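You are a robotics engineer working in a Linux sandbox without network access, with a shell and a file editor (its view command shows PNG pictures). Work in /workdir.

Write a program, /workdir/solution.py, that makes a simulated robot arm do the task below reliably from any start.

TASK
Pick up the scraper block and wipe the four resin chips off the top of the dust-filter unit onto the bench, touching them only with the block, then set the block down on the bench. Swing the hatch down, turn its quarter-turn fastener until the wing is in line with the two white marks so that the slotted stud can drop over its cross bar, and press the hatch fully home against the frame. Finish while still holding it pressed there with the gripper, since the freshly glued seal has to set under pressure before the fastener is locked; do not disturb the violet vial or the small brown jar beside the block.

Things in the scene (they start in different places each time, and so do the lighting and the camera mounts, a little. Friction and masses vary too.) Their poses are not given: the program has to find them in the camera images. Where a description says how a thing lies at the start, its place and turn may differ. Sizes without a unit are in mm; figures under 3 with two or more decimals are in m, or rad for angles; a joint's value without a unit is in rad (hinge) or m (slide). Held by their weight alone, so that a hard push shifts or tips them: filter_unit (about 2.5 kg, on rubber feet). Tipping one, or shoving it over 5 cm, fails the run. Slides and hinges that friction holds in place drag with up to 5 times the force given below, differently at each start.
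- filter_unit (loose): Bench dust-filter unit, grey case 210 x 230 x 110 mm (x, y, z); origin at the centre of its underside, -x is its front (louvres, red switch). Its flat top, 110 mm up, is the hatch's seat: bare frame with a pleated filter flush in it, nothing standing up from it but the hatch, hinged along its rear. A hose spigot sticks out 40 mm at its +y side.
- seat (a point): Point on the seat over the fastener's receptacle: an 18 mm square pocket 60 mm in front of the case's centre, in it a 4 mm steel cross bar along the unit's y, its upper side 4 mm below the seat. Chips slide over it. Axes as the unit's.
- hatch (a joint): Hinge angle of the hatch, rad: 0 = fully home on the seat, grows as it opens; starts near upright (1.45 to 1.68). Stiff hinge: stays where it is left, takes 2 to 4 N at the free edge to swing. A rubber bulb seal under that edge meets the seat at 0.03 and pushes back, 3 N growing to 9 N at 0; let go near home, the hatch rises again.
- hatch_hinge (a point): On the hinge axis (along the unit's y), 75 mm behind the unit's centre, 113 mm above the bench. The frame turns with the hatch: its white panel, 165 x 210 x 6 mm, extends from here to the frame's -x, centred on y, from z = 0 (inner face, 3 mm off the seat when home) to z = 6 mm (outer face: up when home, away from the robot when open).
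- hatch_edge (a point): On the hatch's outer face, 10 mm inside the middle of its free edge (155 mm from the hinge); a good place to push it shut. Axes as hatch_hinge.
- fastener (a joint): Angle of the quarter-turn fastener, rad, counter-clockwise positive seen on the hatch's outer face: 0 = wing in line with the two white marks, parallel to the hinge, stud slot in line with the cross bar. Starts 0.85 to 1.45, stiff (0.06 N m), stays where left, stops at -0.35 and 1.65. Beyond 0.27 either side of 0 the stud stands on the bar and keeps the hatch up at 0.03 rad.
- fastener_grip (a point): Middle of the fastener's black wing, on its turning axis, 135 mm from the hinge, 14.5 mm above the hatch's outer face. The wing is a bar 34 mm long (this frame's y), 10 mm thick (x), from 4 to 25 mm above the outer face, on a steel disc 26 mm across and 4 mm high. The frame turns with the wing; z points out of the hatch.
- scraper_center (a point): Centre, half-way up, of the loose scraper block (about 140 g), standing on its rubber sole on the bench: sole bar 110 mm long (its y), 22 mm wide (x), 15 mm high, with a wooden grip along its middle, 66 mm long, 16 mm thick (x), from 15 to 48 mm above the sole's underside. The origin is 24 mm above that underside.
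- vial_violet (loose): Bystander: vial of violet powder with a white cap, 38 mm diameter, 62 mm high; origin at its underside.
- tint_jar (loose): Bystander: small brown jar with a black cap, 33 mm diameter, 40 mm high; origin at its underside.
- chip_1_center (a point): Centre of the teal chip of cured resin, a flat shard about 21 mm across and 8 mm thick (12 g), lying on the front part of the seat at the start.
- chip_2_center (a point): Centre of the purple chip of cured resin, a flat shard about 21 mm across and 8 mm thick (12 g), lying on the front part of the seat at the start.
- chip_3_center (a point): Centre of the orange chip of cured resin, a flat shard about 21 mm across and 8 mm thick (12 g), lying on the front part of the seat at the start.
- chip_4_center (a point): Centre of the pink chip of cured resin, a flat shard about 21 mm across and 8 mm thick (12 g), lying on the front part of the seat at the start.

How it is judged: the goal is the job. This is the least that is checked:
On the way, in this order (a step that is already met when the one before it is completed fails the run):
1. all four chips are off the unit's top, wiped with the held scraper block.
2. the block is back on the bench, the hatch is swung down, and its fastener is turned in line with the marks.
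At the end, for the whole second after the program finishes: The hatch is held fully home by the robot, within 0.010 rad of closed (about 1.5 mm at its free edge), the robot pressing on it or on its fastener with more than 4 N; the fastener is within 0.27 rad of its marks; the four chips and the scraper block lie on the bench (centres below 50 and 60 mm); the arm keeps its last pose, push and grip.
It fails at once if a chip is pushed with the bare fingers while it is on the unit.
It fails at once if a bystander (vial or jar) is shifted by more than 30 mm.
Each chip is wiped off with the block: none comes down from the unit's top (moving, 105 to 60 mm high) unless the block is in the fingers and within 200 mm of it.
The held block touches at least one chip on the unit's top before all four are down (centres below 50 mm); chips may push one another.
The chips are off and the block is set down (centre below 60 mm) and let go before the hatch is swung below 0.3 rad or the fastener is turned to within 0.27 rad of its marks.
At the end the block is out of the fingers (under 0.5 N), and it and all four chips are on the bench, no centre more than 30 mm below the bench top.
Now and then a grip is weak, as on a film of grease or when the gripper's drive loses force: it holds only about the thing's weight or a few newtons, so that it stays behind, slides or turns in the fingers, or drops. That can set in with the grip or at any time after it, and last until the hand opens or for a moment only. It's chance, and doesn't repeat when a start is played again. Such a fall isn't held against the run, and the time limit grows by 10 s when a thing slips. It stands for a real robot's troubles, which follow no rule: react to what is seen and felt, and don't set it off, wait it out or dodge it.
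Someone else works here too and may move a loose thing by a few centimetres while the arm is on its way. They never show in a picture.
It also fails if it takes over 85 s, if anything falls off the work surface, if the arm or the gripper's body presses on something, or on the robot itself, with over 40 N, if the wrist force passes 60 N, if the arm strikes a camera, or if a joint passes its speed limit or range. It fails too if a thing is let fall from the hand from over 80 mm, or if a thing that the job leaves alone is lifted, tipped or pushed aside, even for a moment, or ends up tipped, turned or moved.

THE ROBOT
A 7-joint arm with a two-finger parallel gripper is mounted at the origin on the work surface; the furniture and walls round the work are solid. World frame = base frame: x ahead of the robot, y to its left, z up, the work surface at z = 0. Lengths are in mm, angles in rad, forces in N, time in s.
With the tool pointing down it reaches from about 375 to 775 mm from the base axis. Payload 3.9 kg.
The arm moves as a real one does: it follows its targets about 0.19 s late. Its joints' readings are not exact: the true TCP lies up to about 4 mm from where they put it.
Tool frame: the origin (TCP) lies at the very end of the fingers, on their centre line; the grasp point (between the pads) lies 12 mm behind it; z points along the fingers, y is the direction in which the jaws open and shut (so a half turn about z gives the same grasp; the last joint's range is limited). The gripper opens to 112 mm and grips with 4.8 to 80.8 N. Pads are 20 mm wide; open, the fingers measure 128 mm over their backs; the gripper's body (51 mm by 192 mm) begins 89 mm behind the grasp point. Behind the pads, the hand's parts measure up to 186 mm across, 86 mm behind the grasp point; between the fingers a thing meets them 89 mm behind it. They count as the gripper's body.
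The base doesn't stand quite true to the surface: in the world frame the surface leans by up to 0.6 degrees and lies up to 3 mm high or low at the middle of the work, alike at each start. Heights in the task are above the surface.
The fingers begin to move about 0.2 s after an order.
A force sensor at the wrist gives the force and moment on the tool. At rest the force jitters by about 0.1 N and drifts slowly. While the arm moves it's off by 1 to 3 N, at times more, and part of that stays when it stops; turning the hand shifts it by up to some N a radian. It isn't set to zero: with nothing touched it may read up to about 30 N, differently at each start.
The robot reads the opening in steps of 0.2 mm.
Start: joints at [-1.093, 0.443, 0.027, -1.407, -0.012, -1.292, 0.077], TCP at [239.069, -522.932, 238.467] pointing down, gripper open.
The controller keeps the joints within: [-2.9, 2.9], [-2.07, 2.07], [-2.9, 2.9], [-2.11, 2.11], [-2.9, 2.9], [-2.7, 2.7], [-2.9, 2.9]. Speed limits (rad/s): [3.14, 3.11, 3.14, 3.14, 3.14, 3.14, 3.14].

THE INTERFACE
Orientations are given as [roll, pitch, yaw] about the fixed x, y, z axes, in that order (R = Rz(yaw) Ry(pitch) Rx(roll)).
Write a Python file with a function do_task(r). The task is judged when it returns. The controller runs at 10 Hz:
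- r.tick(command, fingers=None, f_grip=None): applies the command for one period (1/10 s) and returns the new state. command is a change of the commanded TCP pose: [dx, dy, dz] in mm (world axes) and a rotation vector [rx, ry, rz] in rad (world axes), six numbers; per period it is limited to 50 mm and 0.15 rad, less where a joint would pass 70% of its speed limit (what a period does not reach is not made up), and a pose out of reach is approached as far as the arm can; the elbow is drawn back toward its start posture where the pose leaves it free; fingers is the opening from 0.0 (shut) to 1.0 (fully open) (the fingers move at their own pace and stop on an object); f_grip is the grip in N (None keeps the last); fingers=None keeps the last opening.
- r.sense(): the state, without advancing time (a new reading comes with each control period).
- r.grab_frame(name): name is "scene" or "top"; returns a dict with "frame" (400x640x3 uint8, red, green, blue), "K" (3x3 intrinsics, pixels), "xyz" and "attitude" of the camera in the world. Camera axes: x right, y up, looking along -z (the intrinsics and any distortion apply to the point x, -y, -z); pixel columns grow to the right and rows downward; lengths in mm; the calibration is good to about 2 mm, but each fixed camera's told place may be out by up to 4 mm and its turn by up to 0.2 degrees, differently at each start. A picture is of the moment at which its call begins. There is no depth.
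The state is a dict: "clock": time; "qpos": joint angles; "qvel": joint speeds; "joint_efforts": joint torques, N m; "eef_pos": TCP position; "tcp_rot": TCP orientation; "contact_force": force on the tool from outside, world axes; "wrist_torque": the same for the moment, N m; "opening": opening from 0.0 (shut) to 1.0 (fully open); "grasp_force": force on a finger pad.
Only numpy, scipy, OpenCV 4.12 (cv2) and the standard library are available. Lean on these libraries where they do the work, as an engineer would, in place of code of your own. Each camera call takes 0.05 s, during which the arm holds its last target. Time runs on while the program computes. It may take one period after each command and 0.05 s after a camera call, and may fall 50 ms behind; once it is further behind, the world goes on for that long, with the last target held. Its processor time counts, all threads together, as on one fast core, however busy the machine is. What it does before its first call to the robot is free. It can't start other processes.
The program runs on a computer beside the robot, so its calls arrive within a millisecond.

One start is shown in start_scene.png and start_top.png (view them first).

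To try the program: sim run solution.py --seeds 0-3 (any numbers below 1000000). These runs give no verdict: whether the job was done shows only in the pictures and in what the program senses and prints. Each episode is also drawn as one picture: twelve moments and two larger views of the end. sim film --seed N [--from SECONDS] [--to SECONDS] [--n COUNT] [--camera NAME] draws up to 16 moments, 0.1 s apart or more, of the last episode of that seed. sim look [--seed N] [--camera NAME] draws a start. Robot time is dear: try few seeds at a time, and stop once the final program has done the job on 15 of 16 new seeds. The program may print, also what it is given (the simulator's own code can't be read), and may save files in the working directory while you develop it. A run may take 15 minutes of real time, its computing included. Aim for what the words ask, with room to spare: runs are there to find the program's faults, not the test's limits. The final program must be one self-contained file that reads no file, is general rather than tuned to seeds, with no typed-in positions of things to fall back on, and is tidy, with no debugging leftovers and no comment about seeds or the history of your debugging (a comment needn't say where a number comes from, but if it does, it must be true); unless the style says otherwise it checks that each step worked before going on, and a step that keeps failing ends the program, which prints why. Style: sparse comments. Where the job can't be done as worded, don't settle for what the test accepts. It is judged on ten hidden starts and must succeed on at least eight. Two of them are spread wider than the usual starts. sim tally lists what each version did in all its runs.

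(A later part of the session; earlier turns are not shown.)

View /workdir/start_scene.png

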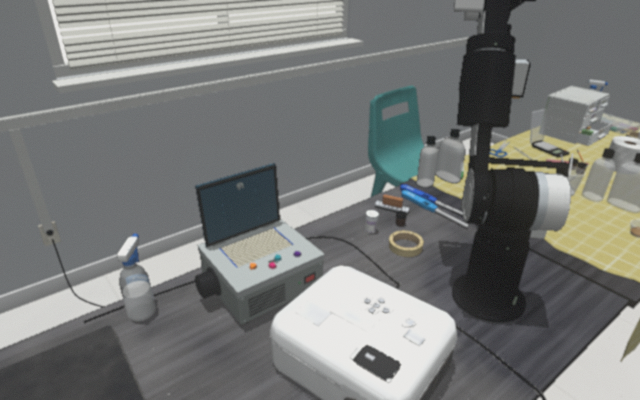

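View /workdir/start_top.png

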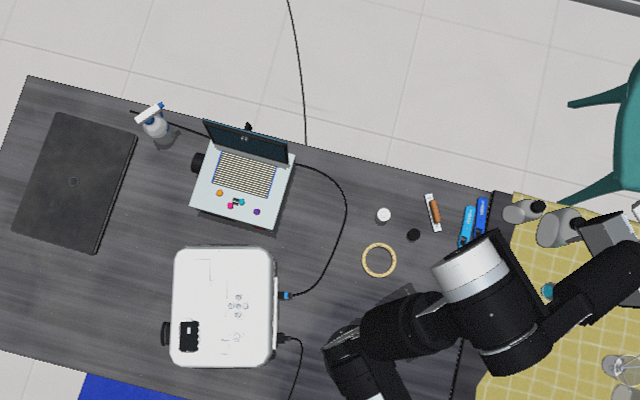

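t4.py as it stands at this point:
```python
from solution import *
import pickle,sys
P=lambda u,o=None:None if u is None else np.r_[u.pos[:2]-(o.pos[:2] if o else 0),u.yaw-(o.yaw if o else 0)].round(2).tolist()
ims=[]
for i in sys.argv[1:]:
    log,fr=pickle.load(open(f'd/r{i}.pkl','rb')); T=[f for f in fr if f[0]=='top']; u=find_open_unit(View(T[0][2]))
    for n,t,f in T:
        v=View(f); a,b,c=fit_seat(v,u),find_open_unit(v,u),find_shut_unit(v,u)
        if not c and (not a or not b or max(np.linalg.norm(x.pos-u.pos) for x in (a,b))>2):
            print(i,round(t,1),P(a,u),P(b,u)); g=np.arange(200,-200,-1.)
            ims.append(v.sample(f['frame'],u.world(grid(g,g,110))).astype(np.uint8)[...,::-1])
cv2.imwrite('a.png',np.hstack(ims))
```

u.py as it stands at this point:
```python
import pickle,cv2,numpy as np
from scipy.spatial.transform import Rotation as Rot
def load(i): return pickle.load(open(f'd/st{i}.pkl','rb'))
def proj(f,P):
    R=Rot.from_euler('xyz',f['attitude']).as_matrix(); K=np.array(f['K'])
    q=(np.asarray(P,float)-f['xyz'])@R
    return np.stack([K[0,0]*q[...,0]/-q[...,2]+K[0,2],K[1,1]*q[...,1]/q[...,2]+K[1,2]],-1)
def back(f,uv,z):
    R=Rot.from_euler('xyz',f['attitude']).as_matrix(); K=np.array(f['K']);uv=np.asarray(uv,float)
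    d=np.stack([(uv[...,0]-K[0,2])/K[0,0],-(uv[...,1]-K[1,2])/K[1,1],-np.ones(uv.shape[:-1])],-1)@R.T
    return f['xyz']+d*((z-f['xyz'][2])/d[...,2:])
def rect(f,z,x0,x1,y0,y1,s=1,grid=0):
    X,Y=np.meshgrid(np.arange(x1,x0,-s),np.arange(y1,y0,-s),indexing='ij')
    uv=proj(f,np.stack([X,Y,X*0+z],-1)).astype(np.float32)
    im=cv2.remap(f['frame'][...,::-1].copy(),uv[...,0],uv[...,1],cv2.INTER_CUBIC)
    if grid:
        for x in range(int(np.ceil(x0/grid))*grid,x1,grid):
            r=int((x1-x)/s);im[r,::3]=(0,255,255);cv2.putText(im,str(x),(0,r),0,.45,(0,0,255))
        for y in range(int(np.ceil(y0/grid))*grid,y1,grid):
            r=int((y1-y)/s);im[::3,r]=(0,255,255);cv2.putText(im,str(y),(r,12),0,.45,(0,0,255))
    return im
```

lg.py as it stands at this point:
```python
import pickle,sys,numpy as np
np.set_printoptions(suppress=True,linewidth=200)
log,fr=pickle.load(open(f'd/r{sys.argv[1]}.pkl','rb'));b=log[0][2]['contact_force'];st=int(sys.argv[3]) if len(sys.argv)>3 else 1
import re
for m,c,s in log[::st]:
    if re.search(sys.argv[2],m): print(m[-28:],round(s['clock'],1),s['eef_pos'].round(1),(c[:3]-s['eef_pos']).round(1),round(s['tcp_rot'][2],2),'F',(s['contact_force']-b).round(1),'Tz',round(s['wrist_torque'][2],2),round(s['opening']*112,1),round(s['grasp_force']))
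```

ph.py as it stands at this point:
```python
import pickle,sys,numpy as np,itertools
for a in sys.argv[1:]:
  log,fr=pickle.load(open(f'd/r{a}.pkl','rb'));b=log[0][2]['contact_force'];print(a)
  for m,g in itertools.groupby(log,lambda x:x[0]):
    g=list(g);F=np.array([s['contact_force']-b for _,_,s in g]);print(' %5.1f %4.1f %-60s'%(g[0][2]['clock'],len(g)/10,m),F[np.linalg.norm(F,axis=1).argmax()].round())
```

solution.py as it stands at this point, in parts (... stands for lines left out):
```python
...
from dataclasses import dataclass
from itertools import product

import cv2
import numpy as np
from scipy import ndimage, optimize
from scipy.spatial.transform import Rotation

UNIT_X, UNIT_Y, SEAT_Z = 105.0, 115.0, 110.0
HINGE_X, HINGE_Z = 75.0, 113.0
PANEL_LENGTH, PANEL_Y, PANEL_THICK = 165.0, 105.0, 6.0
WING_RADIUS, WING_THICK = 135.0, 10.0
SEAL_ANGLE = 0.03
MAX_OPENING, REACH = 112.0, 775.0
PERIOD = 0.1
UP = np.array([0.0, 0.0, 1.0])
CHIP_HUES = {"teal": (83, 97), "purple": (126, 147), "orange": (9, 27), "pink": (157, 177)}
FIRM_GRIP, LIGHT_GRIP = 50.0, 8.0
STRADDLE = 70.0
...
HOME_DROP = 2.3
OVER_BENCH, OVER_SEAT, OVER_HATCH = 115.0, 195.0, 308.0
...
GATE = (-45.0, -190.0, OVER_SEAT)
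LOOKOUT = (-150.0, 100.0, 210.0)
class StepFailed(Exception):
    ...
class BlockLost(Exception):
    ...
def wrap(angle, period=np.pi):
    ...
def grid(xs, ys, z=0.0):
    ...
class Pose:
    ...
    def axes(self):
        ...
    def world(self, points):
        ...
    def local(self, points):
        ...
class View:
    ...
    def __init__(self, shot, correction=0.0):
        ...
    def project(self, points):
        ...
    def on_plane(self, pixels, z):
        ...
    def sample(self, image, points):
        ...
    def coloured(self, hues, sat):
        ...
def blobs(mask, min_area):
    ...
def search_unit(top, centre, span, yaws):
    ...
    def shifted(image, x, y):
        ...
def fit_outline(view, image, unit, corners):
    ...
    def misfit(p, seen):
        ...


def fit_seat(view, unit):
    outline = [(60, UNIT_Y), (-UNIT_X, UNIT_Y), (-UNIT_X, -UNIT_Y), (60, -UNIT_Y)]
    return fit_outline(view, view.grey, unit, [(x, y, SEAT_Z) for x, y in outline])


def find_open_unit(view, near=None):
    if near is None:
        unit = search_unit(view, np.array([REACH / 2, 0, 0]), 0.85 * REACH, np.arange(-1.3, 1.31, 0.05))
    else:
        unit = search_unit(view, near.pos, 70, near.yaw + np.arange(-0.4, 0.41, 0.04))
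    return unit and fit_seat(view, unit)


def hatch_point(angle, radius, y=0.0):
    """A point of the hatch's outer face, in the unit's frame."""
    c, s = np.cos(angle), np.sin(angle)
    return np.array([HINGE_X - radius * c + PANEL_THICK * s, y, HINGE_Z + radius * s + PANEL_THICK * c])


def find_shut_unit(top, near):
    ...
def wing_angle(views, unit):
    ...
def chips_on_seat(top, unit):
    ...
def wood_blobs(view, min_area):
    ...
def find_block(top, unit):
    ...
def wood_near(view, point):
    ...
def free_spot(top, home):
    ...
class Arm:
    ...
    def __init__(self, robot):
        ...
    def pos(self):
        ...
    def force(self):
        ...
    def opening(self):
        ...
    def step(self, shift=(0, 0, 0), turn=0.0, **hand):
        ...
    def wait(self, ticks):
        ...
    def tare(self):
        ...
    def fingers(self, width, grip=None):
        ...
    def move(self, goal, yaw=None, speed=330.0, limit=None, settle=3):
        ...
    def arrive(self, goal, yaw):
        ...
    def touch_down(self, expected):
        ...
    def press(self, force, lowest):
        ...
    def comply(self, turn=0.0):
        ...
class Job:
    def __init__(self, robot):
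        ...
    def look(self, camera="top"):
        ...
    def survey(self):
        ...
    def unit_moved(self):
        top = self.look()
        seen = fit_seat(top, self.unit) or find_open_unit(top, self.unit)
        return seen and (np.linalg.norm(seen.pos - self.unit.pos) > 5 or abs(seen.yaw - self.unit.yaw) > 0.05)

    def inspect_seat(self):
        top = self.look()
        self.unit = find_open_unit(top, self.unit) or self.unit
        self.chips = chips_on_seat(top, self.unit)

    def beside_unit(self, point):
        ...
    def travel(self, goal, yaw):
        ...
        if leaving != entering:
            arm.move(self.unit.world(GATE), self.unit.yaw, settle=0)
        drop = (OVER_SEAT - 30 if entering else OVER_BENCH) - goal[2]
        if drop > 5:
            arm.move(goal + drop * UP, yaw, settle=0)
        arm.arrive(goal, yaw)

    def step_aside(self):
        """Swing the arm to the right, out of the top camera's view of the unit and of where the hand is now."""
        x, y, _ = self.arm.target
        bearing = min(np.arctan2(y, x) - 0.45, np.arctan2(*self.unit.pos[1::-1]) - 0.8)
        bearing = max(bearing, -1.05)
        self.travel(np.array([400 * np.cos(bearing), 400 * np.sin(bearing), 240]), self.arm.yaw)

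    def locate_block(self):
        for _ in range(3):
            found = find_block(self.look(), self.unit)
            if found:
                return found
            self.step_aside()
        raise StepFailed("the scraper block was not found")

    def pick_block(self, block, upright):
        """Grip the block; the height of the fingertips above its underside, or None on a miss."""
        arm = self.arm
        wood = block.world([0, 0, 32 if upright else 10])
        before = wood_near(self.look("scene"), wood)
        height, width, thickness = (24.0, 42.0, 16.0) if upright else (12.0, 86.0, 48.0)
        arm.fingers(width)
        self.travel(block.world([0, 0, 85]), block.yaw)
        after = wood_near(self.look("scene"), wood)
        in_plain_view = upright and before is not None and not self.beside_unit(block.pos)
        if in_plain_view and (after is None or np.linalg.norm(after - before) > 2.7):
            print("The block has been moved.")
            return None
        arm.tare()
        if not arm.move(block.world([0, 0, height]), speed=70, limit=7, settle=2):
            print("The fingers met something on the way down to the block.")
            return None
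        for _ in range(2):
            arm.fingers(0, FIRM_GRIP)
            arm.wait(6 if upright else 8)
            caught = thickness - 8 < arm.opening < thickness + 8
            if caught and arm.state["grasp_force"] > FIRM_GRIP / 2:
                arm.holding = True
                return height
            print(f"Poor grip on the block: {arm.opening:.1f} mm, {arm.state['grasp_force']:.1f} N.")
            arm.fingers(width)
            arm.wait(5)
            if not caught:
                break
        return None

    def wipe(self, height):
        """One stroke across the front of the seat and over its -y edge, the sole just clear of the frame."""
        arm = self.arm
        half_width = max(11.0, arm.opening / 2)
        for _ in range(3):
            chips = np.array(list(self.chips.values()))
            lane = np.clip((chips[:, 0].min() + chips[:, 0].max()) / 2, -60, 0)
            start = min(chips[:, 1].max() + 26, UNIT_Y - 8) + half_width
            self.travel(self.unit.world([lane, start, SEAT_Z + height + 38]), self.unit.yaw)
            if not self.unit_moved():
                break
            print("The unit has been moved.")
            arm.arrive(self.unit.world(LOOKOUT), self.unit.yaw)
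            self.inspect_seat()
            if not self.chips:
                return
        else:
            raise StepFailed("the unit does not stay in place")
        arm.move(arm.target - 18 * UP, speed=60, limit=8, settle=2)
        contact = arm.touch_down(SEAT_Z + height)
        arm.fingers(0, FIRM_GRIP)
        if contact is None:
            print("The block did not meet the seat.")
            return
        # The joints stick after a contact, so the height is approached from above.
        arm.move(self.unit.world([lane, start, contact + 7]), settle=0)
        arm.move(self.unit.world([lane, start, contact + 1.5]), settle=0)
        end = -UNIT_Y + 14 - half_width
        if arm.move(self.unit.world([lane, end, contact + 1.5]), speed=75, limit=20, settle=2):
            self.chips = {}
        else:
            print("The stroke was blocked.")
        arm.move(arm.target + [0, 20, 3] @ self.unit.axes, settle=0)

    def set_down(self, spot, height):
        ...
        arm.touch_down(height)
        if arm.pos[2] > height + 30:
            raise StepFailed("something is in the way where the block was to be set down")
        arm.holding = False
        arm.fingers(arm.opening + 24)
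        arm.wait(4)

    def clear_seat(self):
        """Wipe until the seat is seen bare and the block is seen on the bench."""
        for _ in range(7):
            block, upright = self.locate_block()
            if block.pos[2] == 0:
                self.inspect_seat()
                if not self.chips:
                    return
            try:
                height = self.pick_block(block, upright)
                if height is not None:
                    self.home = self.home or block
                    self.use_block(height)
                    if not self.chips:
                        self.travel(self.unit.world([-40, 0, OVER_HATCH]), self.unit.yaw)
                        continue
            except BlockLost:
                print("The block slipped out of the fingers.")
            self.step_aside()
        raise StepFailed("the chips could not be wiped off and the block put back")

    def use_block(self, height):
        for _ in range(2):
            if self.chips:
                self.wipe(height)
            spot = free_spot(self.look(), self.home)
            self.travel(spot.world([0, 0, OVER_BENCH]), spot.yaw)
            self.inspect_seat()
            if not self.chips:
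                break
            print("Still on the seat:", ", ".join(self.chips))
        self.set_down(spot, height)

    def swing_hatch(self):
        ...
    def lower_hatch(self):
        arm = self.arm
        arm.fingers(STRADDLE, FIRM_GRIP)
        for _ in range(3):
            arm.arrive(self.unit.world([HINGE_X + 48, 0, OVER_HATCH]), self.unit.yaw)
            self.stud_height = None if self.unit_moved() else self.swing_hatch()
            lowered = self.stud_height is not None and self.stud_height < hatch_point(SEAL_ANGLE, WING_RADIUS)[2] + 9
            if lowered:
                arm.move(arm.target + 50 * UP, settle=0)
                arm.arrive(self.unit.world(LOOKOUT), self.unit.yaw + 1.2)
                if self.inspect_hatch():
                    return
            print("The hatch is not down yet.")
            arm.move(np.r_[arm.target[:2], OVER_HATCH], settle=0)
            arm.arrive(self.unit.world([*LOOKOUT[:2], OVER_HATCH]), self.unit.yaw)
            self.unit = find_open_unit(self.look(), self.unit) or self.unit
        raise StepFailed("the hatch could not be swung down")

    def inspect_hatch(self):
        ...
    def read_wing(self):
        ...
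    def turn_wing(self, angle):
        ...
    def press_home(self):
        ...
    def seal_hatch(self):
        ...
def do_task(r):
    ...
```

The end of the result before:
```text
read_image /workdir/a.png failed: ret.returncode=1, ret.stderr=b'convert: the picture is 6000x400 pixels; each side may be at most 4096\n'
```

```bash
cd /workdir; python3 - <<'E'
s=open('solution.py').read()
def R(a,b):
    global s
    assert s.count(a)==1,a
    s=s.replace(a,b)
i=s.index('def find_open_unit');j=s.index('def hatch_point')
s=s[:i]+'''def filter_in_place(top, unit):
    """Whether a blue rim of the filter ends where it should; a shadow's edge can pass for the seat's, but not this."""
    def ridge(x, y):
        across = top.sample(top.blueness, unit.world(grid(x + np.arange(-4, 5), y + np.arange(-9, 10), SEAT_Z))).mean(0)
        return across[6:13].max() - max(across[0], across[-1])

    ends = [(ridge(FILTER_FRONT + 8, y), ridge(FILTER_FRONT - 9, y)) for y in (-FILTER_Y, FILTER_Y)]
    return any(inside > 0.15 and beyond < inside / 3 for inside, beyond in ends)


def find_open_unit(top, near=None):
    def confirmed(guess):
        unit = guess and fit_seat(top, guess)
        return unit if unit and filter_in_place(top, unit) else None

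    if near is None:
        return confirmed(search_unit(top, np.array([REACH / 2, 0, 0]), 0.85 * REACH, np.arange(-1.3, 1.31, 0.05)))
    return confirmed(near) or confirmed(search_unit(top, near.pos, 70, near.yaw + np.arange(-0.4, 0.41, 0.04)))


'''+s[j:]
R('''        top = self.look()
        seen = fit_seat(top, self.unit) or find_open_unit(top, self.unit)
''','''        seen = find_open_unit(self.look(), self.unit)
''')
R('HINGE_X, HINGE_Z =','FILTER_FRONT, FILTER_Y = -29.0, 76.0\nHINGE_X, HINGE_Z =')
open('solution.py','w').write(s)
E
sed -i 's/^cv2.imwrite.*//' t4.py; python3 t4.py 23242 23467 21914 23463
python3 - <<'E'
from solution import *
from u import load
rng=np.random.default_rng(0)
for i in range(12):
    d=load(i);o=[]
    for f in d['top'][:2]:
        t=View(f);u=find_open_unit(t)
        for k in range(4):
            v=find_open_unit(t,Pose(u.pos+np.r_[rng.uniform(-35,35,2),0],u.yaw+rng.uniform(-.2,.2)*(k%2)));o.append(v and round(float(np.linalg.norm(v.pos-u.pos)),1))
    print(o)
E
cat solution.py rec.py > dev.py; sim run dev.py --seeds 4-9
```

```text
23242 10.0 None None
23242 28.0 None None
23467 16.5 None None
21914 21.2 None None
21914 31.8 None None
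21914 31.9 None None
21914 33.1 None None
23463 34.4 None None
[0.0, 0.0, 0.0, 0.0, 0.0, 0.0, 0.0, 0.0]
[0.0, 0.0, 0.0, 0.0, 0.0, 0.0, 0.0, 0.0]
[0.0, 0.0, 0.0, 0.0, 0.0, 0.0, 0.0, 0.0]
[0.8, 0.8, 0.8, 0.1, 1.0, 0.9, 0.9, 0.9]
[0.0, 0.0, 0.0, 0.0, 0.0, 0.0, 0.0, 0.0]
[0.0, 0.0, 0.0, 0.0, 0.0, 0.0, 0.0, 0.0]
[0.0, 0.0, 0.1, 0.6, 0.1, 0.2, 0.1, 0.2]
[0.0, 0.0, 0.1, 0.1, 0.0, 0.0, 0.0, 0.0]
[0.0, 0.0, 0.0, 0.0, 0.0, 0.0, 0.0, 0.0]
[0.0, 0.0, 0.0, 0.1, 0.0, 0.0, 0.0, 0.0]
[0.0, 0.0, 0.0, 0.0, 0.0, 0.0, 0.0, 0.0]
[0.0, 0.0, 0.0, 0.0, 0.0, 0.0, 0.0, 0.0]
seed 4: ran (55.0 s, 0.75 s of it while the program computed)
  peaks (forces smoothed over 0.04 s; joint_speed as a share of its limit): {'wrist_N': 24.72, 'joint_speed': 0.44}
  printed:
    The wing went from 1.40 to -0.04 rad.
    The hatch went 3.1 mm further down under 23 N.
    Done: holding the hatch home.
    REC 23646
seed 5: ran (54.48 s, 0.72 s of it while the program computed)
  peaks (forces smoothed over 0.04 s; joint_speed as a share of its limit): {'wrist_N': 22.29, 'joint_speed': 0.43}
  printed:
    The wing went from 1.04 to -0.00 rad.
    The hatch went 3.2 mm further down under 21 N.
    Done: holding the hatch home.
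    REC 21019
seed 6: ran (54.9 s, 0.75 s of it while the program computed)
  peaks (forces smoothed over 0.04 s; joint_speed as a share of its limit): {'wrist_N': 23.96, 'joint_speed': 0.46}
  printed:
    The wing went from 1.04 to -0.04 rad.
    The hatch went 3.1 mm further down under 23 N.
    Done: holding the hatch home.
    REC 21886
seed 7: ran (55.43 s, 0.78 s of it while the program computed)
  peaks (forces smoothed over 0.04 s; joint_speed as a share of its limit): {'wrist_N': 24.34, 'joint_speed': 0.48}
  printed:
    The wing went from 1.24 to -0.00 rad.
    The hatch went 3.1 mm further down under 23 N.
    Done: holding the hatch home.
    REC 23650
seed 8: ran (58.05 s, 0.7 s of it while the program computed)
  peaks (forces smoothed over 0.04 s; joint_speed as a share of its limit): {'wrist_N': 24.2, 'joint_speed': 0.42}; upsets: ['scraper was moved 16 mm at 3.0 s']
  printed:
    The block has been moved.
    The wing went from 1.04 to -0.04 rad.
    The hatch went 3.0 mm further down under 23 N.
    Done: holding the hatch home.
    REC 20913
seed 9: ran (57.13 s, 0.78 s of it while the program computed)
  peaks (forces smoothed over 0.04 s; joint_speed as a share of its limit): {'wrist_N': 24.79, 'joint_speed': 0.43}; upsets: ['scraper was moved 22 mm at 2.5 s']
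  printed:
    The block has been moved.
    The wing went from 1.16 to -0.00 rad.
    The hatch went 3.1 mm further down under 24 N.
    Done: holding the hatch home.
    REC 20654
seed 4 drawn, picture: /workdir/pics/film_25_4.png
seed 5 drawn, picture: /workdir/pics/film_25_5.png
seed 6 drawn, picture: /workdir/pics/film_25_6.png
seed 7 drawn, picture: /workdir/pics/film_25_7.png
seed 8 drawn, picture: /workdir/pics/film_25_8.png
seed 9 drawn, picture: /workdir/pics/film_25_9.png
6 run
```

```bash
cd /workdir; cat > ends.py <<'E'
from solution import *
import pickle,sys
ims=[]
for i in sys.argv[1:]:
    log,fr=pickle.load(open(f'd/r{i}.pkl','rb')); T=[f[2] for f in fr if f[0]=='top']
    u=find_open_unit(View(T[0]));v=find_shut_unit(View(T[-1]),u)
    F=np.array([s['contact_force'] for m,c,s in log if m.endswith('swing_hatch')]);q=np.array([s['qpos'] for m,c,s in log])
    print(i,u.pos.round(),round(u.yaw,2),'unit shift',v and (v.pos-u.pos).round(1),'swingF',len(F) and np.linalg.norm((F-F[0])[:,:2],axis=1).max().round(1),'q4',q[:,3].min().round(2),q[:,3].max().round(2),'q7',q[:,6].min().round(2),q[:,6].max().round(2))
    ims.append(cv2.resize(np.hstack([t['frame'][115:275,160:480,::-1] for t in (T[0],T[-1])]),None,fx=1.55,fy=1.55,interpolation=cv2.INTER_CUBIC))
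if len(ims)%2: ims.append(ims[0]*0)
cv2.imwrite('a.png',np.vstack([np.hstack(ims[i:i+2]) for i in range(0,len(ims),2)]))
E
python3 ends.py 23646 21019 21886 23650 20913 20654
cat > inj.py <<'E'
_PLAN={23242:('wipe/travel/move',-1,8),23467:('use_block/wipe/move',36,16),21914:('wipe/travel/move',13,3),23463:('turn_wing/comply',15,22),23646:('wipe/travel/arrive/move',3,3),21019:('wipe/travel/move',20,3)}
def _inject(s,name,k):
    pat,at,dur=_PLAN[int(abs(s.fr[0][2]['xyz'][0])*100)]
    if not hasattr(s,'n'): s.n=0; s.t=None
    if s.t is None and name.endswith(pat):
        s.n+=1
        if s.n>at: s.t=0; print('INJECT',s.r.sense()['clock']); return dict(fingers=.3)
    elif s.t is not None:
        s.t+=1
        if s.t==dur and 'wing' not in pat: return dict(fingers=0)
    return k
E
cat solution.py rec.py inj.py > fault.py; sim run fault.py --seeds 0-5
```

View /workdir/a.png

```text
23646 [461. 354.   0.] -0.45 unit shift [ 0.  -1.4  0. ] swingF 6.6 q4 -2.06 -1.02 q7 -1.65 1.41
21019 [441. 394.   0.] -0.11 unit shift [ 1.1 -0.5  0. ] swingF 3.0 q4 -2.02 -0.87 q7 -1.58 1.16
21886 [466. 353.   0.] -0.28 unit shift [ 0.4 -0.9  0. ] swingF 6.8 q4 -1.94 -0.91 q7 -1.49 1.18
23650 [472. 331.   0.] -0.45 unit shift [-0.1 -1.2  0. ] swingF 6.8 q4 -1.96 -1.02 q7 -1.54 1.31
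20913 [469. 368.   0.] -0.32 unit shift [ 0.8 -1.3  0. ] swingF 6.7 q4 -1.94 -0.89 q7 -1.42 1.24
20654 [467. 272.   0.] -0.33 unit shift [ 0.2 -0.5  0. ] swingF 6.9 q4 -2.03 -1.09 q7 -1.69 1.17
seed 0: ran (61.69 s, 0.74 s of it while the program computed)
  peaks (forces smoothed over 0.04 s; joint_speed as a share of its limit): {'wrist_N': 25.27, 'joint_speed': 0.48}
  printed:
    INJECT 5.95
    The block slipped out of the fingers.
    The wing went from 1.20 to -0.00 rad.
    The hatch went 3.1 mm further down under 24 N.
    Done: holding the hatch home.
    REC 23242
seed 1: ran (75.69 s, 0.79 s of it while the program computed)
  peaks (forces smoothed over 0.04 s; joint_speed as a share of its limit): {'wrist_N': 23.4, 'joint_speed': 0.42}
  printed:
    INJECT 15.1917
    The block slipped out of the fingers.
    Still on the seat: purple, pink
    The wing went from 1.44 to -0.00 rad.
    The hatch went 3.1 mm further down under 22 N.
    Done: holding the hatch home.
    REC 23467
seed 2: ran (80.39 s, 0.74 s of it while the program computed)
  peaks (forces smoothed over 0.04 s; joint_speed as a share of its limit): {'wrist_N': 23.04, 'joint_speed': 0.44}; upsets: ['scraper was moved 19 mm at 2.9 s']
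  printed:
    The block has been moved.
    The block slipped out of the fingers.
    INJECT 17.3667
    The block slipped out of the fingers.
    Poor grip on the block: 0.5 mm, 0.0 N.
    The wing went from 1.28 to -0.00 rad.
    The hatch went 3.2 mm further down under 22 N.
    Done: holding the hatch home.
    REC 21914
seed 3: ran (66.28 s, 0.78 s of it while the program computed)
  peaks (forces smoothed over 0.04 s; joint_speed as a share of its limit): {'wrist_N': 22.56, 'joint_speed': 0.47}; upsets: ['scraper was moved 25 mm at 2.5 s']
  printed:
    The block has been moved.
    INJECT 46.5417
    The wing went from 1.04 to 0.88 rad.
    The wing went from 0.88 to -0.00 rad.
    The hatch went 3.1 mm further down under 21 N.
    Done: holding the hatch home.
    REC 23463
seed 4: ran (63.86 s, 0.66 s of it while the program computed)
  peaks (forces smoothed over 0.04 s; joint_speed as a share of its limit): {'wrist_N': 24.81, 'joint_speed': 0.44}
  printed:
    INJECT 8.2667
    The block slipped out of the fingers.
    The wing went from 1.40 to -0.04 rad.
    The hatch went 3.1 mm further down under 23 N.
    Done: holding the hatch home.
    REC 23646
seed 5: ran (63.03 s, 0.78 s of it while the program computed)
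  peaks (forces smoothed over 0.04 s; joint_speed as a share of its limit): {'wrist_N': 21.19, 'joint_speed': 0.43}
  printed:
    INJECT 7.8667
    The block slipped out of the fingers.
    The wing went from 1.04 to -0.00 rad.
    The hatch went 3.1 mm further down under 20 N.
    Done: holding the hatch home.
    REC 21019
seed 0 drawn, picture: /workdir/pics/film_31_0.png
seed 1 drawn, picture: /workdir/pics/film_31_1.png
seed 2 drawn, picture: /workdir/pics/film_31_2.png
seed 3 drawn, picture: /workdir/pics/film_31_3.png
seed 4 drawn, picture: /workdir/pics/film_31_4.png
seed 5 drawn, picture: /workdir/pics/film_31_5.png
6 run
```

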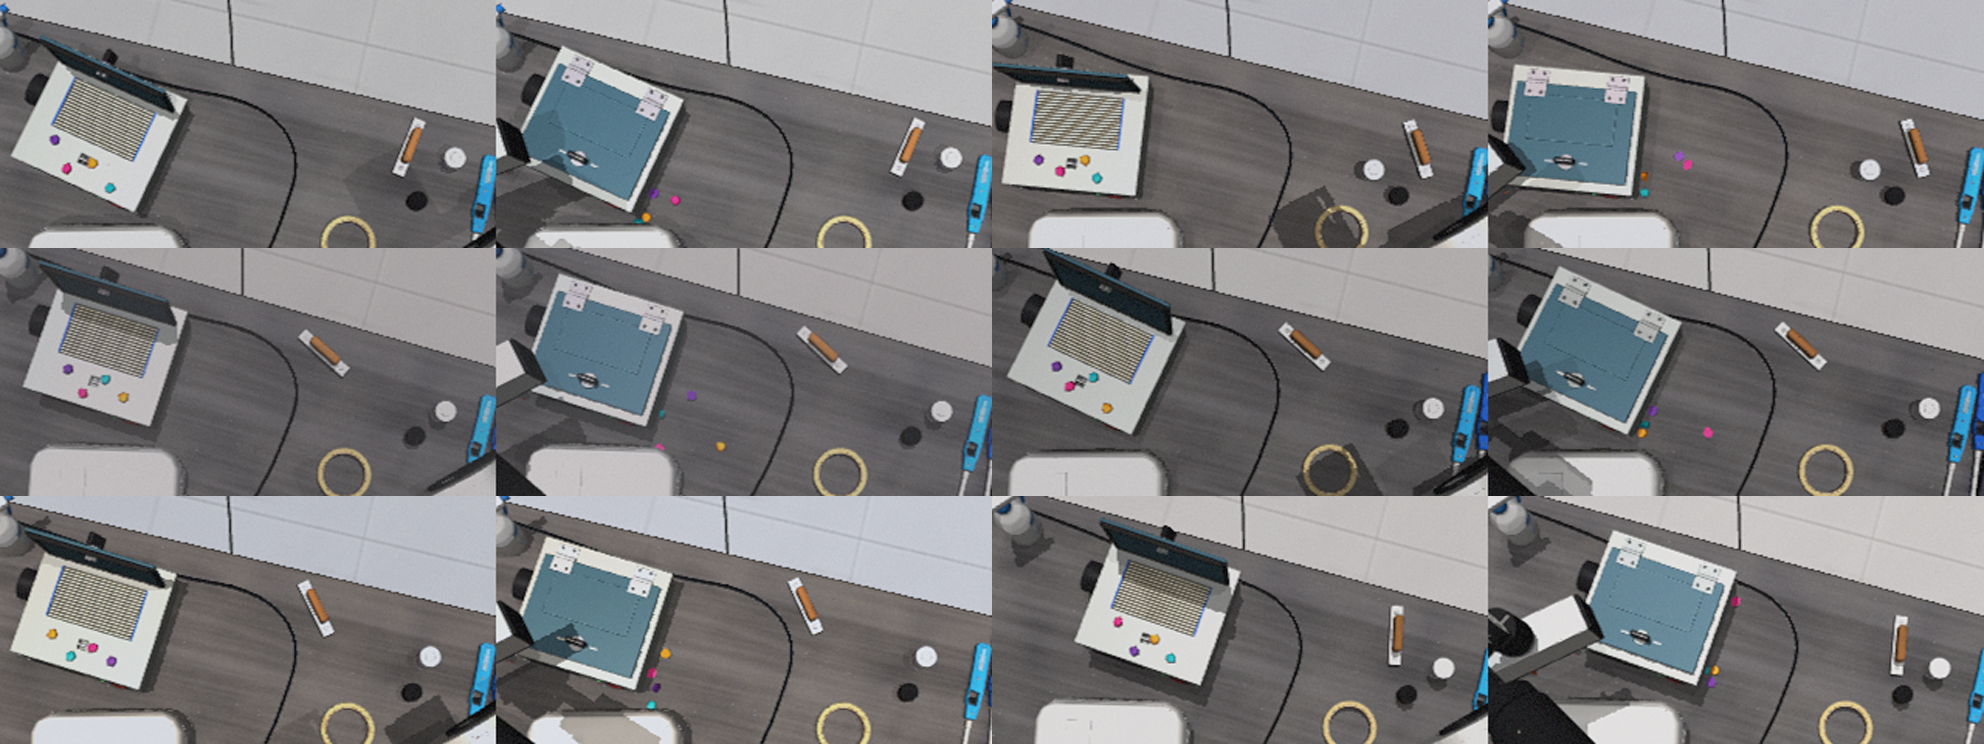

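```bash
cd /workdir; sim film --seed 9 --from 16 --to 26 --n 12 --camera top; python3 lg.py 21914 . | awk '$2>8.5 && $2<11.5'; python3 ph.py 21914 | head -50; python3 - <<'E'
from solution import *
import pickle
ims=[]
for i,a,b in ((21914,10,27),(20654,19,32),(23646,8,13),(21019,8,12),(23467,17,22)):
    log,fr=pickle.load(open(f'd/r{i}.pkl','rb')); u=find_open_unit(View(fr[0][2])); last=0
    for n,t,f in fr:
        if n=='top' and a<t<b and t>last+.5:
            last=t;print(i,t,find_block(View(f),u)); ims.append(cv2.resize(f['frame'][125:285,160:480,::-1],None,fx=2,fy=2,interpolation=cv2.INTER_CUBIC))
while len(ims)%3: ims.append(ims[0]*0)
cv2.imwrite('a.png',np.vstack([np.hstack(ims[i:i+3]) for i in range(0,len(ims),3)]))
E
```

View /workdir/a.png

```text
picture: /workdir/pics/part_0_9.png
clear_seat/pick_block/move 8.6 [465.8 -73.7  83.1] [-0.7  0.5 -8.3] 0.65 F [-0.3  0.5 -0.2] Tz -0.02 41.9 0
clear_seat/pick_block/move 8.7 [465.6 -73.6  79.3] [ -0.5   0.4 -11.2] 0.65 F [-0.3  0.9  0.1] Tz -0.01 41.9 0
clear_seat/pick_block/move 8.8 [465.5 -73.5  73.9] [ -0.3   0.4 -12.6] 0.65 F [-0.6  0.6 -0.5] Tz -0.02 41.9 0
clear_seat/pick_block/move 8.9 [465.3 -73.5  67.5] [ -0.2   0.3 -13. ] 0.65 F [-0.6  0.9  0.5] Tz -0.02 41.9 0
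clear_seat/pick_block/move 9.0 [465.3 -73.5  60.8] [ -0.1   0.3 -13.1] 0.65 F [-0.8  0.7 -0.5] Tz -0.02 41.9 0
clear_seat/pick_block/move 9.1 [465.2 -73.5  54.1] [ -0.1   0.3 -13.1] 0.65 F [-0.5  0.4 -0.2] Tz -0.02 41.9 0
clear_seat/pick_block/move 9.2 [465.2 -73.5  47.3] [ -0.1   0.3 -13.2] 0.65 F [-0.4 -0.2 -0.5] Tz -0.03 41.9 0
clear_seat/pick_block/move 9.3 [465.2 -73.5  40.6] [ -0.1   0.4 -11.5] 0.65 F [-0.3  0.6 -0.6] Tz -0.02 41.9 0
clear_seat/pick_block/move 9.4 [465.1 -73.5  34.6] [ 0.   0.3 -8.9] 0.65 F [-0.6  1.2 -0.1] Tz -0.02 41.9 0
clear_seat/pick_block/move 9.5 [465.  -73.5  29.9] [ 0.1  0.3 -5.9] 0.65 F [-0.3  0.8 -0.3] Tz -0.03 41.9 0
clear_seat/pick_block/move 9.6 [465.1 -73.5  26.8] [ 0.1  0.3 -2.8] 0.65 F [-0.4  0.6 -0.2] Tz -0.03 41.9 0
clear_seat/pick_block/move 9.7 [465.1 -73.5  25.4] [ 0.1  0.3 -1.4] 0.65 F [-0.5  1.   0.1] Tz -0.02 41.9 0
lear_seat/pick_block/fingers 9.8 [465.1 -73.5  24.9] [ 0.1  0.4 -0.9] 0.65 F [-0.4  0.9  0.1] Tz -0.02 41.9 0
clear_seat/pick_block/wait 9.9 [464.8 -73.5  24.7] [ 0.3  0.3 -0.7] 0.65 F [-0.6  0.9  0. ] Tz -0.02 41.9 0
clear_seat/pick_block/wait 10.0 [464.5 -73.4  24.5] [ 0.6  0.3 -0.5] 0.65 F [-0.7  0.6  0.1] Tz -0.02 34.3 0
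clear_seat/pick_block/wait 10.1 [464.2 -73.4  24.3] [ 1.   0.3 -0.3] 0.65 F [-0.7  0.6  0.1] Tz -0.02 22.3 0
clear_seat/pick_block/wait 10.2 [464.  -73.5  24.2] [ 1.2  0.3 -0.2] 0.65 F [-0.1  0.3  0.3] Tz -0.02 15.9 49
clear_seat/pick_block/wait 10.3 [464.  -73.5  24.2] [ 1.2  0.3 -0.2] 0.65 F [1.4 0.2 1.7] Tz -0.02 15.9 49
clear_seat/pick_block/wait 10.4 [464.1 -73.5  24.2] [ 1.1  0.3 -0.2] 0.65 F [-0.3  0.3  1.6] Tz -0.02 15.9 49
t/use_block/wipe/travel/move 10.5 [464.2 -73.5  24.2] [1.  0.3 4.3] 0.65 F [-1.7  0.6 -1.3] Tz -0.02 15.9 49
t/use_block/wipe/travel/move 10.6 [464.8 -73.4  24.9] [ 0.4  0.2 12.7] 0.65 F [-0.2  0.7 -2. ] Tz -0.03 15.9 49
t/use_block/wipe/travel/move 10.7 [463.1 -73.2  28.2] [ 2.1  0.1 23.1] 0.65 F [-0.3  1.2 -3.2] Tz -0.02 15.9 49
t/use_block/wipe/travel/move 10.8 [463.4 -73.3  38.6] [ 1.8  0.2 30.9] 0.65 F [-0.3  1.  -2.5] Tz -0.03 15.9 49
t/use_block/wipe/travel/move 10.9 [464.4 -73.4  54. ] [ 0.8  0.3 33.7] 0.65 F [-0.7  0.2 -1.6] Tz -0.02 15.9 19
t/use_block/wipe/travel/move 11.0 [465.  -73.3  70.9] [ 0.2  0.2 30.4] 0.65 F [-0.7  1.4 -1.2] Tz -0.02 15.9 13
t/use_block/wipe/travel/move 11.1 [465.4 -73.1  86.9] [-0.3 -0.  23.5] 0.65 F [-1.4  0.7  0.9] Tz -0.02 14.0 0
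t/use_block/wipe/travel/move 11.2 [465.7 -73.   99.7] [-0.5 -0.1 15.3] 0.65 F [-1.   1.2  0.4] Tz -0.02 1.7 0
tep_aside/travel/arrive/move 11.3 [465.5 -73.1 108.6] [-4.6 -4.9 10.3] 0.65 F [-0.3  1.3  0.1] Tz -0.02 0.5 0
tep_aside/travel/arrive/move 11.4 [463.4 -74.1 114.5] [-11.1 -13.6  12.2] 0.65 F [-0.8  0.4 -0.7] Tz -0.02 0.5 0
21914
   1.0  0.1 clear_seat/pick_block/fingers                                [0. 0. 0.]
   1.1  2.4 clear_seat/pick_block/travel/move                            [ 0. -2. -2.]
   3.5  0.7 clear_seat/pick_block/travel/arrive/move                     [0. 2. 1.]
   4.3  0.5 clear_seat/step_aside/travel/move                            [-1.  1. -0.]
   4.8  1.4 clear_seat/step_aside/travel/arrive/move                     [-2.  2.  0.]
   6.3  0.1 clear_seat/pick_block/fingers                                [-0.  1. -0.]
   6.4  1.1 clear_seat/pick_block/travel/move                            [-2.  1. -1.]
   7.5  0.7 clear_seat/pick_block/travel/arrive/move                     [ 1.  1. -0.]
   8.3  0.1 clear_seat/pick_block/tare                                   [-1.  1. -0.]
   8.4  1.4 clear_seat/pick_block/move                                   [-1.  1. -0.]
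   9.8  0.1 clear_seat/pick_block/fingers                                [-0.  1.  0.]
   9.9  0.6 clear_seat/pick_block/wait                                   [1. 0. 2.]
  10.5  0.8 clear_seat/use_block/wipe/travel/move                        [-0.  1. -3.]
  11.3  1.4 clear_seat/step_aside/travel/arrive/move                     [-1.  2.  1.]
  12.8  0.1 clear_seat/pick_block/fingers                                [-1.  1.  0.]
  12.9  1.1 clear_seat/pick_block/travel/move                            [-1.  1. -0.]
  14.0  0.7 clear_seat/pick_block/travel/arrive/move                     [ 0.  2. -0.]
  14.8  0.1 clear_seat/pick_block/tare                                   [-0.  1. -0.]
  14.9  1.4 clear_seat/pick_block/move                                   [-0.  2.  1.]
  16.3  0.1 clear_seat/pick_block/fingers                                [-0.  1. -0.]
  16.4  0.6 clear_seat/pick_block/wait                                   [1. 0. 2.]
  17.0  1.3 clear_seat/use_block/wipe/travel/move                        [-2.  1. -3.]
  18.3  1.3 clear_seat/step_aside/travel/arrive/move                     [-0.  3. -2.]
  19.7  0.1 clear_seat/pick_block/fingers                                [-0.  0. -0.]
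  19.8  0.9 clear_seat/pick_block/travel/move                            [-1.  1. -2.]
  20.7  0.7 clear_seat/pick_block/travel/arrive/move                     [-1.  1. -0.]
  21.5  0.1 clear_seat/pick_block/tare                                   [-1.  1. -0.]
  21.6  1.4 clear_seat/pick_block/move                                   [-1.  1.  1.]
  23.0  0.1 clear_seat/pick_block/fingers                                [-1.  1. -0.]
  23.1  0.6 clear_seat/pick_block/wait                                   [-1.  1.  1.]
  23.7  0.1 clear_seat/pick_block/fingers                                [-1.  1.  0.]
  23.8  0.5 clear_seat/pick_block/wait                                   [-1.  1.  0.]
  24.3  0.8 clear_seat/step_aside/travel/move                            [-0.  2. -0.]
  25.1  1.4 clear_seat/step_aside/travel/arrive/move                     [-2.  0.  1.]
  26.6  0.1 clear_seat/pick_block/fingers                                [-0.  0. -0.]
  26.7  1.1 clear_seat/pick_block/travel/move                            [-2.  1. -0.]
  27.8  0.7 clear_seat/pick_block/travel/arrive/move                     [-1.  1. -1.]
  28.6  0.1 clear_seat/pick_block/tare                                   [-0.  1. -0.]
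  28.7  1.6 clear_seat/pick_block/move                                   [-1.  1. -0.]
  30.3  0.1 clear_seat/pick_block/fingers                                [-1.  1. -0.]
  30.4  0.8 clear_seat/pick_block/wait                                   [0. 1. 2.]
  31.2  2.5 clear_seat/use_block/wipe/travel/move                        [-1.  1. -2.]
  33.7  1.5 clear_seat/use_block/wipe/travel/arrive/move                 [ 0. -2. -2.]
  35.2  0.8 clear_seat/use_block/wipe/move                               [-0.  1. -2.]
  36.0  0.1 clear_seat/use_block/wipe/touch_down/fingers                 [ 0.  1. -2.]
  36.1  0.1 clear_seat/use_block/wipe/touch_down/tare                    [-0.  1. -1.]
  36.2  1.4 clear_seat/use_block/wipe/touch_down                         [-1.  0.  4.]
  37.6  0.1 clear_seat/use_block/wipe/fingers                            [-1.  1.  5.]
  37.7  4.8 clear_seat/use_block/wipe/move                               [-0.  1.  4.]
21914 12.6167 (Pose(pos=array([463.60775866, -78.60286599,   0.        ]), yaw=np.float64(0.6347558151220807)), True)
21914 19.5167 (Pose(pos=array([ 472.38427927, -131.16196022,    0.        ]), yaw=np.float64(0.5332276364747432)), True)
21914 26.4167 (Pose(pos=array([ 475.09355482, -137.15238559,    0.        ]), yaw=np.float64(0.6341392066325344)), False)
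20654 20.4917 None
20654 23.3417 None
20654 30.5917 (Pose(pos=array([ 417.83224965, -169.84684014,    0.        ]), yaw=np.float64(-0.11302925164814503)), True)
20654 31.8917 (Pose(pos=array([ 417.59961335, -169.74641338,    0.        ]), yaw=np.float64(-0.11218862512904693)), True)
23646 11.8167 (Pose(pos=array([372.55973882, 275.30886468, 110.        ]), yaw=np.float64(-0.5003478980323752)), True)
21019 10.6167 (Pose(pos=array([450.81616199, 156.73063343,   0.        ]), yaw=np.float64(-0.6760657028821999)), True)
23467 19.5917 (Pose(pos=array([377.6881946 , 313.38489345, 110.        ]), yaw=np.float64(-0.23453390822365794)), False)
```

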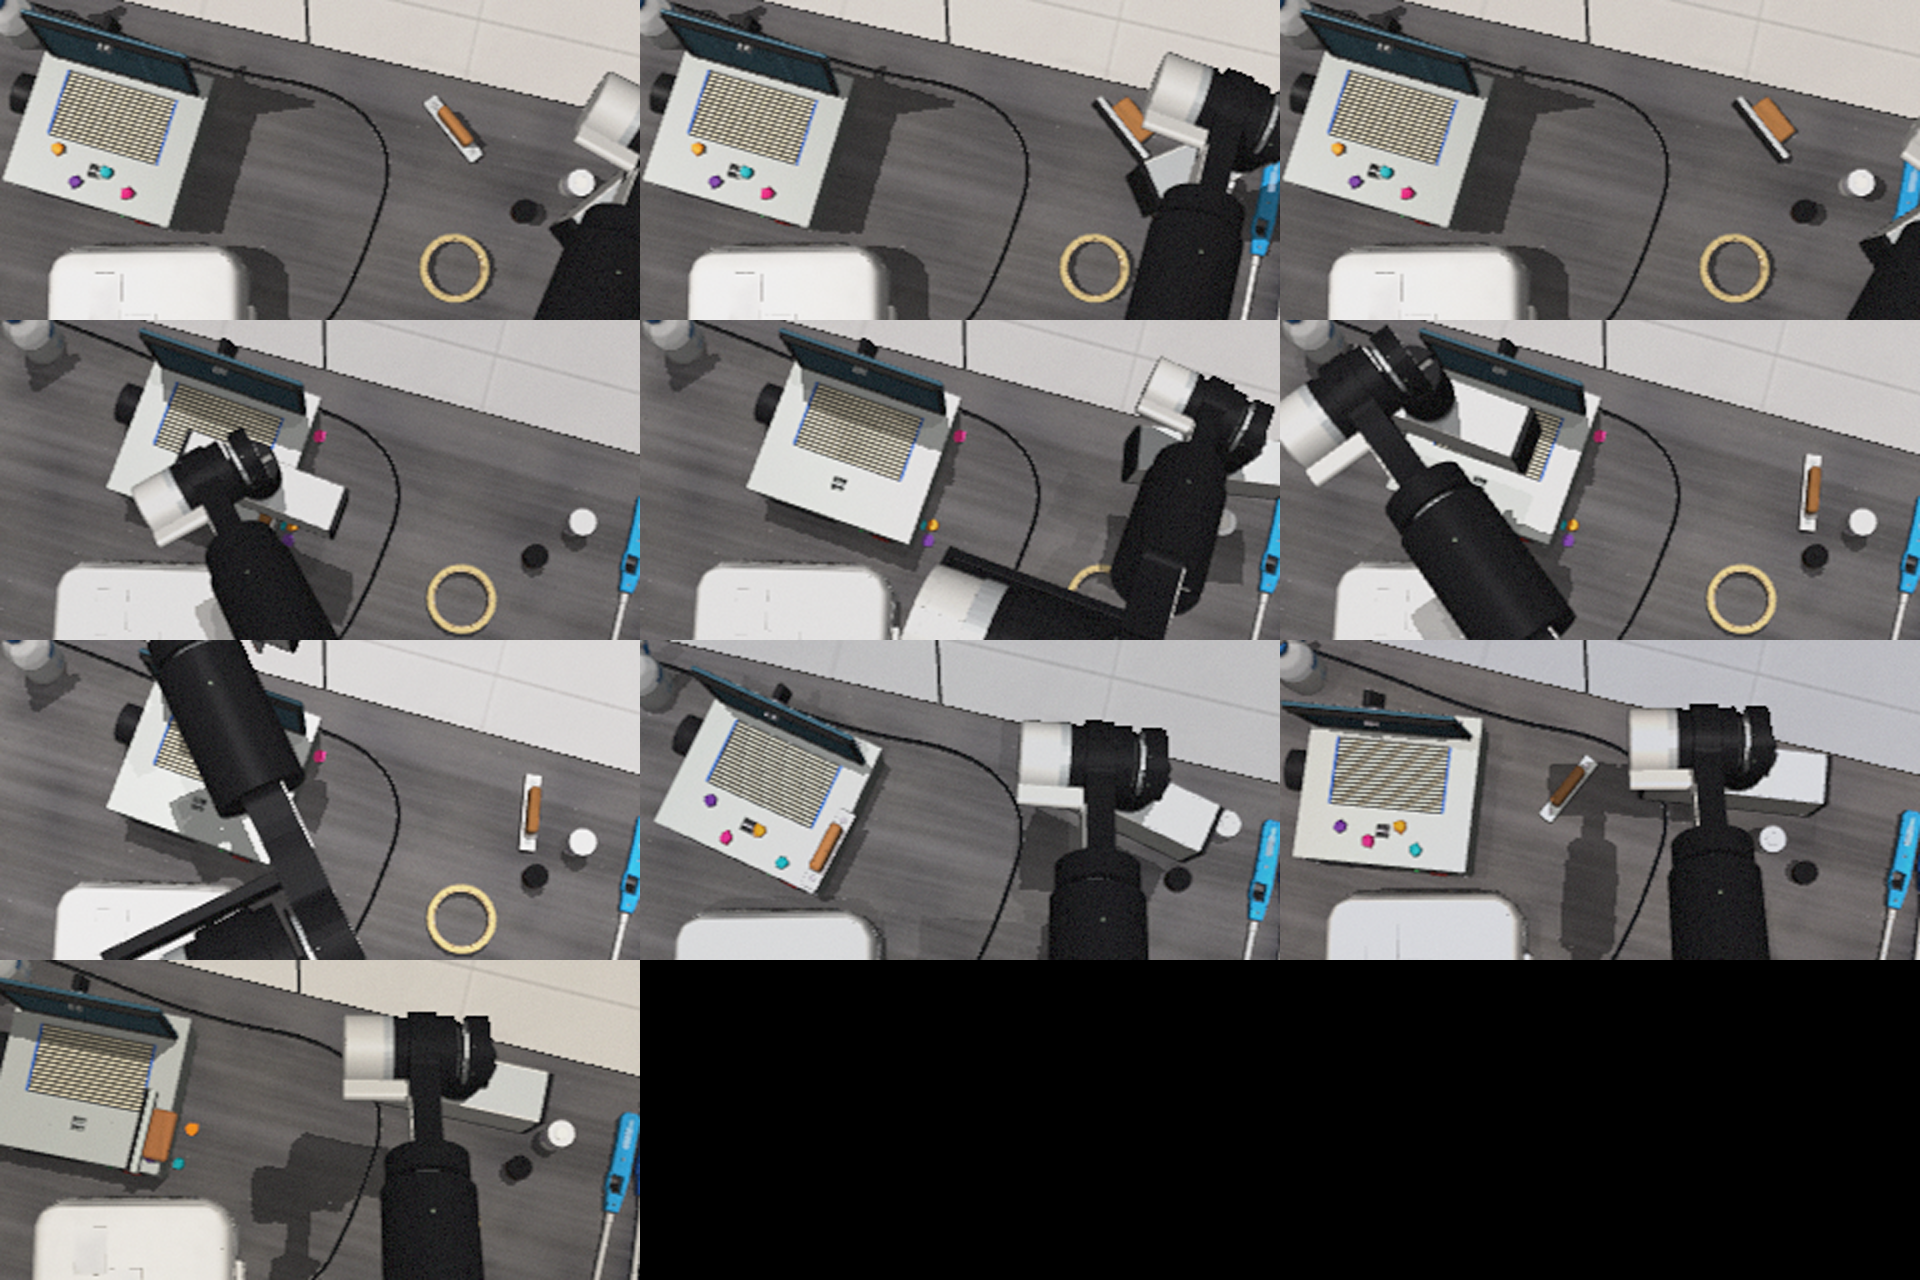

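```bash
cd /workdir; cat solution.py > p3.py; cat >> p3.py <<'E'
def do_task(r):
    a=Arm(r); a.fingers(42)
    for g in ([400,110,200],[400,110,85],[400,110,24],[400,110,85],[355,110,85],[355,110,24],[355,110,120],[440,110,200]):
        a.move(np.array(g,float),0.2,settle=5); print(g,a.pos.round(1),a.state['tcp_rot'].round(3),a.state['qpos'].round(2))
E
sim run p3.py --seeds 1
```

```text
seed 1: ran (12.0 s)
  peaks (forces smoothed over 0.04 s; joint_speed as a share of its limit): {'wrist_N': 1.5, 'joint_speed': 0.22}
  printed:
    [400, 110, 200] [399.5 109.  200.8] [3.141 0.    0.198] [ 0.07  0.11  0.32 -1.97 -0.04 -1.07  0.21]
    [400, 110, 85] [400.1 109.4  86.1] [ 3.141 -0.     0.201] [ 0.27  0.3   0.1  -2.09 -0.05 -0.76  0.21]
    [400, 110, 24] [400.3 109.8  25.2] [-3.141e+00 -1.000e-03  2.000e-01] [ 0.41  0.45 -0.06 -2.1   0.05 -0.59  0.12]
    [400, 110, 85] [399.5 109.7  84.8] [-3.141e+00  2.000e-03  1.990e-01] [ 0.43  0.34 -0.09 -2.04  0.04 -0.76  0.12]
    [355, 110, 85] [355.8 110.1  87. ] [-3.14e+00 -3.00e-03  2.00e-01] [ 0.67  0.32 -0.32 -2.11  0.15 -0.73  0.06]
    [355, 110, 24] [355.4 109.9  25.2] [-3.141e+00 -1.000e-03  2.000e-01] [ 0.77  0.52 -0.47 -2.11  0.42 -0.6  -0.19]
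    [355, 110, 120] [354.5 109.4 119.6] [3.141e+00 2.000e-03 1.990e-01] [ 0.92  0.36 -0.62 -2.01  0.27 -0.85 -0.05]
    [440, 110, 200] [440.3 109.7 198.9] [3.139e+00 3.000e-03 2.000e-01] [ 0.72  0.37 -0.5  -1.72  0.19 -1.11 -0.04]
seed 1 drawn, picture: /workdir/pics/film_32_1.png
1 run
```

```bash
cd /workdir; python3 - <<'E'
s=open('solution.py').read()
def R(a,b):
    global s
    assert s.count(a)==1,a
    s=s.replace(a,b)
R('def step_aside(self):','def step_aside(self, swing=0.5):')
R('np.arctan2(y, x) - 0.45','np.arctan2(y, x) - swing')
R('def pick_block(self, block, upright):','def pick_block(self, block, upright, watch):')
R('''        """Grip the block; the height of the fingertips above its underside, or None on a miss."""''','''        """Grip the block; the height of the fingertips above its underside, or None on a miss.

        The hand hides the block from the top camera, so with `watch` the other one checks that it is still there.
        """''')
R('(12.0, 86.0, 48.0)','(13.0, 86.0, 48.0)')
R('if in_plain_view and (after','if watch and in_plain_view and (after')
i=s.index('    def clear_seat');j=s.index('    def use_block')
s=s[:i]+'''    def clear_seat(self):
        """Wipe until the seat is seen bare and the block is seen on the bench."""
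        missed_at, seen_bare = None, False
        for _ in range(7):
            block, upright = self.locate_block()
            if block.pos[2] < SEAT_Z:
                if not seen_bare:
                    self.inspect_seat()
                if not self.chips:
                    return
            watch = missed_at is None or np.linalg.norm(block.pos - missed_at) > 4
            try:
                height = self.pick_block(block, upright, watch)
                missed_at = block.pos if height is None else None
                if height is not None:
                    self.home = self.home or block
                    self.use_block(height)
                    seen_bare = not self.chips
            except BlockLost:
                print("The block slipped out of the fingers.")
                self.step_aside(0.75)
            else:
                if seen_bare:
                    self.travel(self.unit.world([-40, 0, OVER_HATCH]), self.unit.yaw)
                else:
                    self.step_aside()
        raise StepFailed("the chips could not be wiped off and the block put back")

'''+s[j:]
R('''        arm.fingers(STRADDLE, FIRM_GRIP)
        for _ in range(3):
''','''        arm.fingers(STRADDLE, FIRM_GRIP)
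        for _ in range(3):
            self.unit = find_open_unit(self.look(), self.unit) or self.unit
''')
R('''self.unit.yaw)
            self.unit = find_open_unit(self.look(), self.unit) or self.unit
        raise''','''self.unit.yaw)
        raise''')
R('''        across = top.sample(top.blueness, unit.world(grid(x + np.arange(-4, 5), y + np.arange(-9, 10), SEAT_Z))).mean(0)
''','''        patch = unit.world(grid(x + np.arange(-4, 5), y + np.arange(-9, 10), SEAT_Z))
        across = top.sample(top.blueness, patch).mean(0)
''')
open('solution.py','w').write(s)
E
awk 'length>120' solution.py; python3 -m pyflakes solution.py; sim run solution.py --seeds 100-107
```

```text
seed 100: ran (52.83 s, 0.58 s of it while the program computed)
  peaks (forces smoothed over 0.04 s; joint_speed as a share of its limit): {'wrist_N': 26.64, 'joint_speed': 0.45}
  printed:
    The wing went from 0.92 to -0.04 rad.
    The hatch went 3.1 mm further down under 25 N.
    Done: holding the hatch home.
seed 101: ran (54.27 s, 0.62 s of it while the program computed)
  peaks (forces smoothed over 0.04 s; joint_speed as a share of its limit): {'wrist_N': 24.29, 'joint_speed': 0.43}
  printed:
    The wing went from 1.04 to -0.00 rad.
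    The hatch went 3.1 mm further down under 23 N.
    Done: holding the hatch home.
seed 102: ran (56.22 s, 0.67 s of it while the program computed)
  peaks (forces smoothed over 0.04 s; joint_speed as a share of its limit): {'wrist_N': 24.96, 'joint_speed': 0.43}; upsets: ['scraper was moved 26 mm at 2.4 s']
  printed:
    The block has been moved.
    The wing went from 0.92 to -0.04 rad.
    The hatch went 3.1 mm further down under 24 N.
    Done: holding the hatch home.
seed 103: ran (56.69 s, 0.64 s of it while the program computed)
  peaks (forces smoothed over 0.04 s; joint_speed as a share of its limit): {'wrist_N': 23.96, 'joint_speed': 0.43}; upsets: ['scraper was moved 18 mm at 2.2 s']
  printed:
    The block has been moved.
    The wing went from 1.04 to -0.04 rad.
    The hatch went 3.2 mm further down under 23 N.
    Done: holding the hatch home.
seed 104: ran (53.33 s, 0.48 s of it while the program computed)
  peaks (forces smoothed over 0.04 s; joint_speed as a share of its limit): {'wrist_N': 23.06, 'joint_speed': 0.44}
  printed:
    The wing went from 1.08 to -0.00 rad.
    The hatch went 3.2 mm further down under 22 N.
    Done: holding the hatch home.
seed 105: ran (57.94 s, 0.49 s of it while the program computed)
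  peaks (forces smoothed over 0.04 s; joint_speed as a share of its limit): {'wrist_N': 22.96, 'joint_speed': 0.45}; upsets: ['scraper was moved 29 mm at 2.8 s']
  printed:
    The block has been moved.
    The wing went from 1.08 to 0.04 rad.
    The hatch went 3.1 mm further down under 22 N.
    Done: holding the hatch home.
seed 106: ran (54.66 s, 0.61 s of it while the program computed)
  peaks (forces smoothed over 0.04 s; joint_speed as a share of its limit): {'wrist_N': 23.91, 'joint_speed': 0.46}
  printed:
    The wing went from 1.08 to -0.00 rad.
    The hatch went 3.1 mm further down under 23 N.
    Done: holding the hatch home.
seed 107: ran (52.41 s, 0.56 s of it while the program computed)
  peaks (forces smoothed over 0.04 s; joint_speed as a share of its limit): {'wrist_N': 24.86, 'joint_speed': 0.43}
  printed:
    The wing went from 0.92 to -0.04 rad.
    The hatch went 3.1 mm further down under 24 N.
    Done: holding the hatch home.
seed 100 drawn, picture: /workdir/pics/film_40_100.png
seed 101 drawn, picture: /workdir/pics/film_40_101.png
seed 102 drawn, picture: /workdir/pics/film_40_102.png
seed 103 drawn, picture: /workdir/pics/film_40_103.png
seed 104 drawn, picture: /workdir/pics/film_40_104.png
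seed 105 drawn, picture: /workdir/pics/film_40_105.png
seed 106 drawn, picture: /workdir/pics/film_40_106.png
seed 107 drawn, picture: /workdir/pics/film_40_107.png
8 run
```

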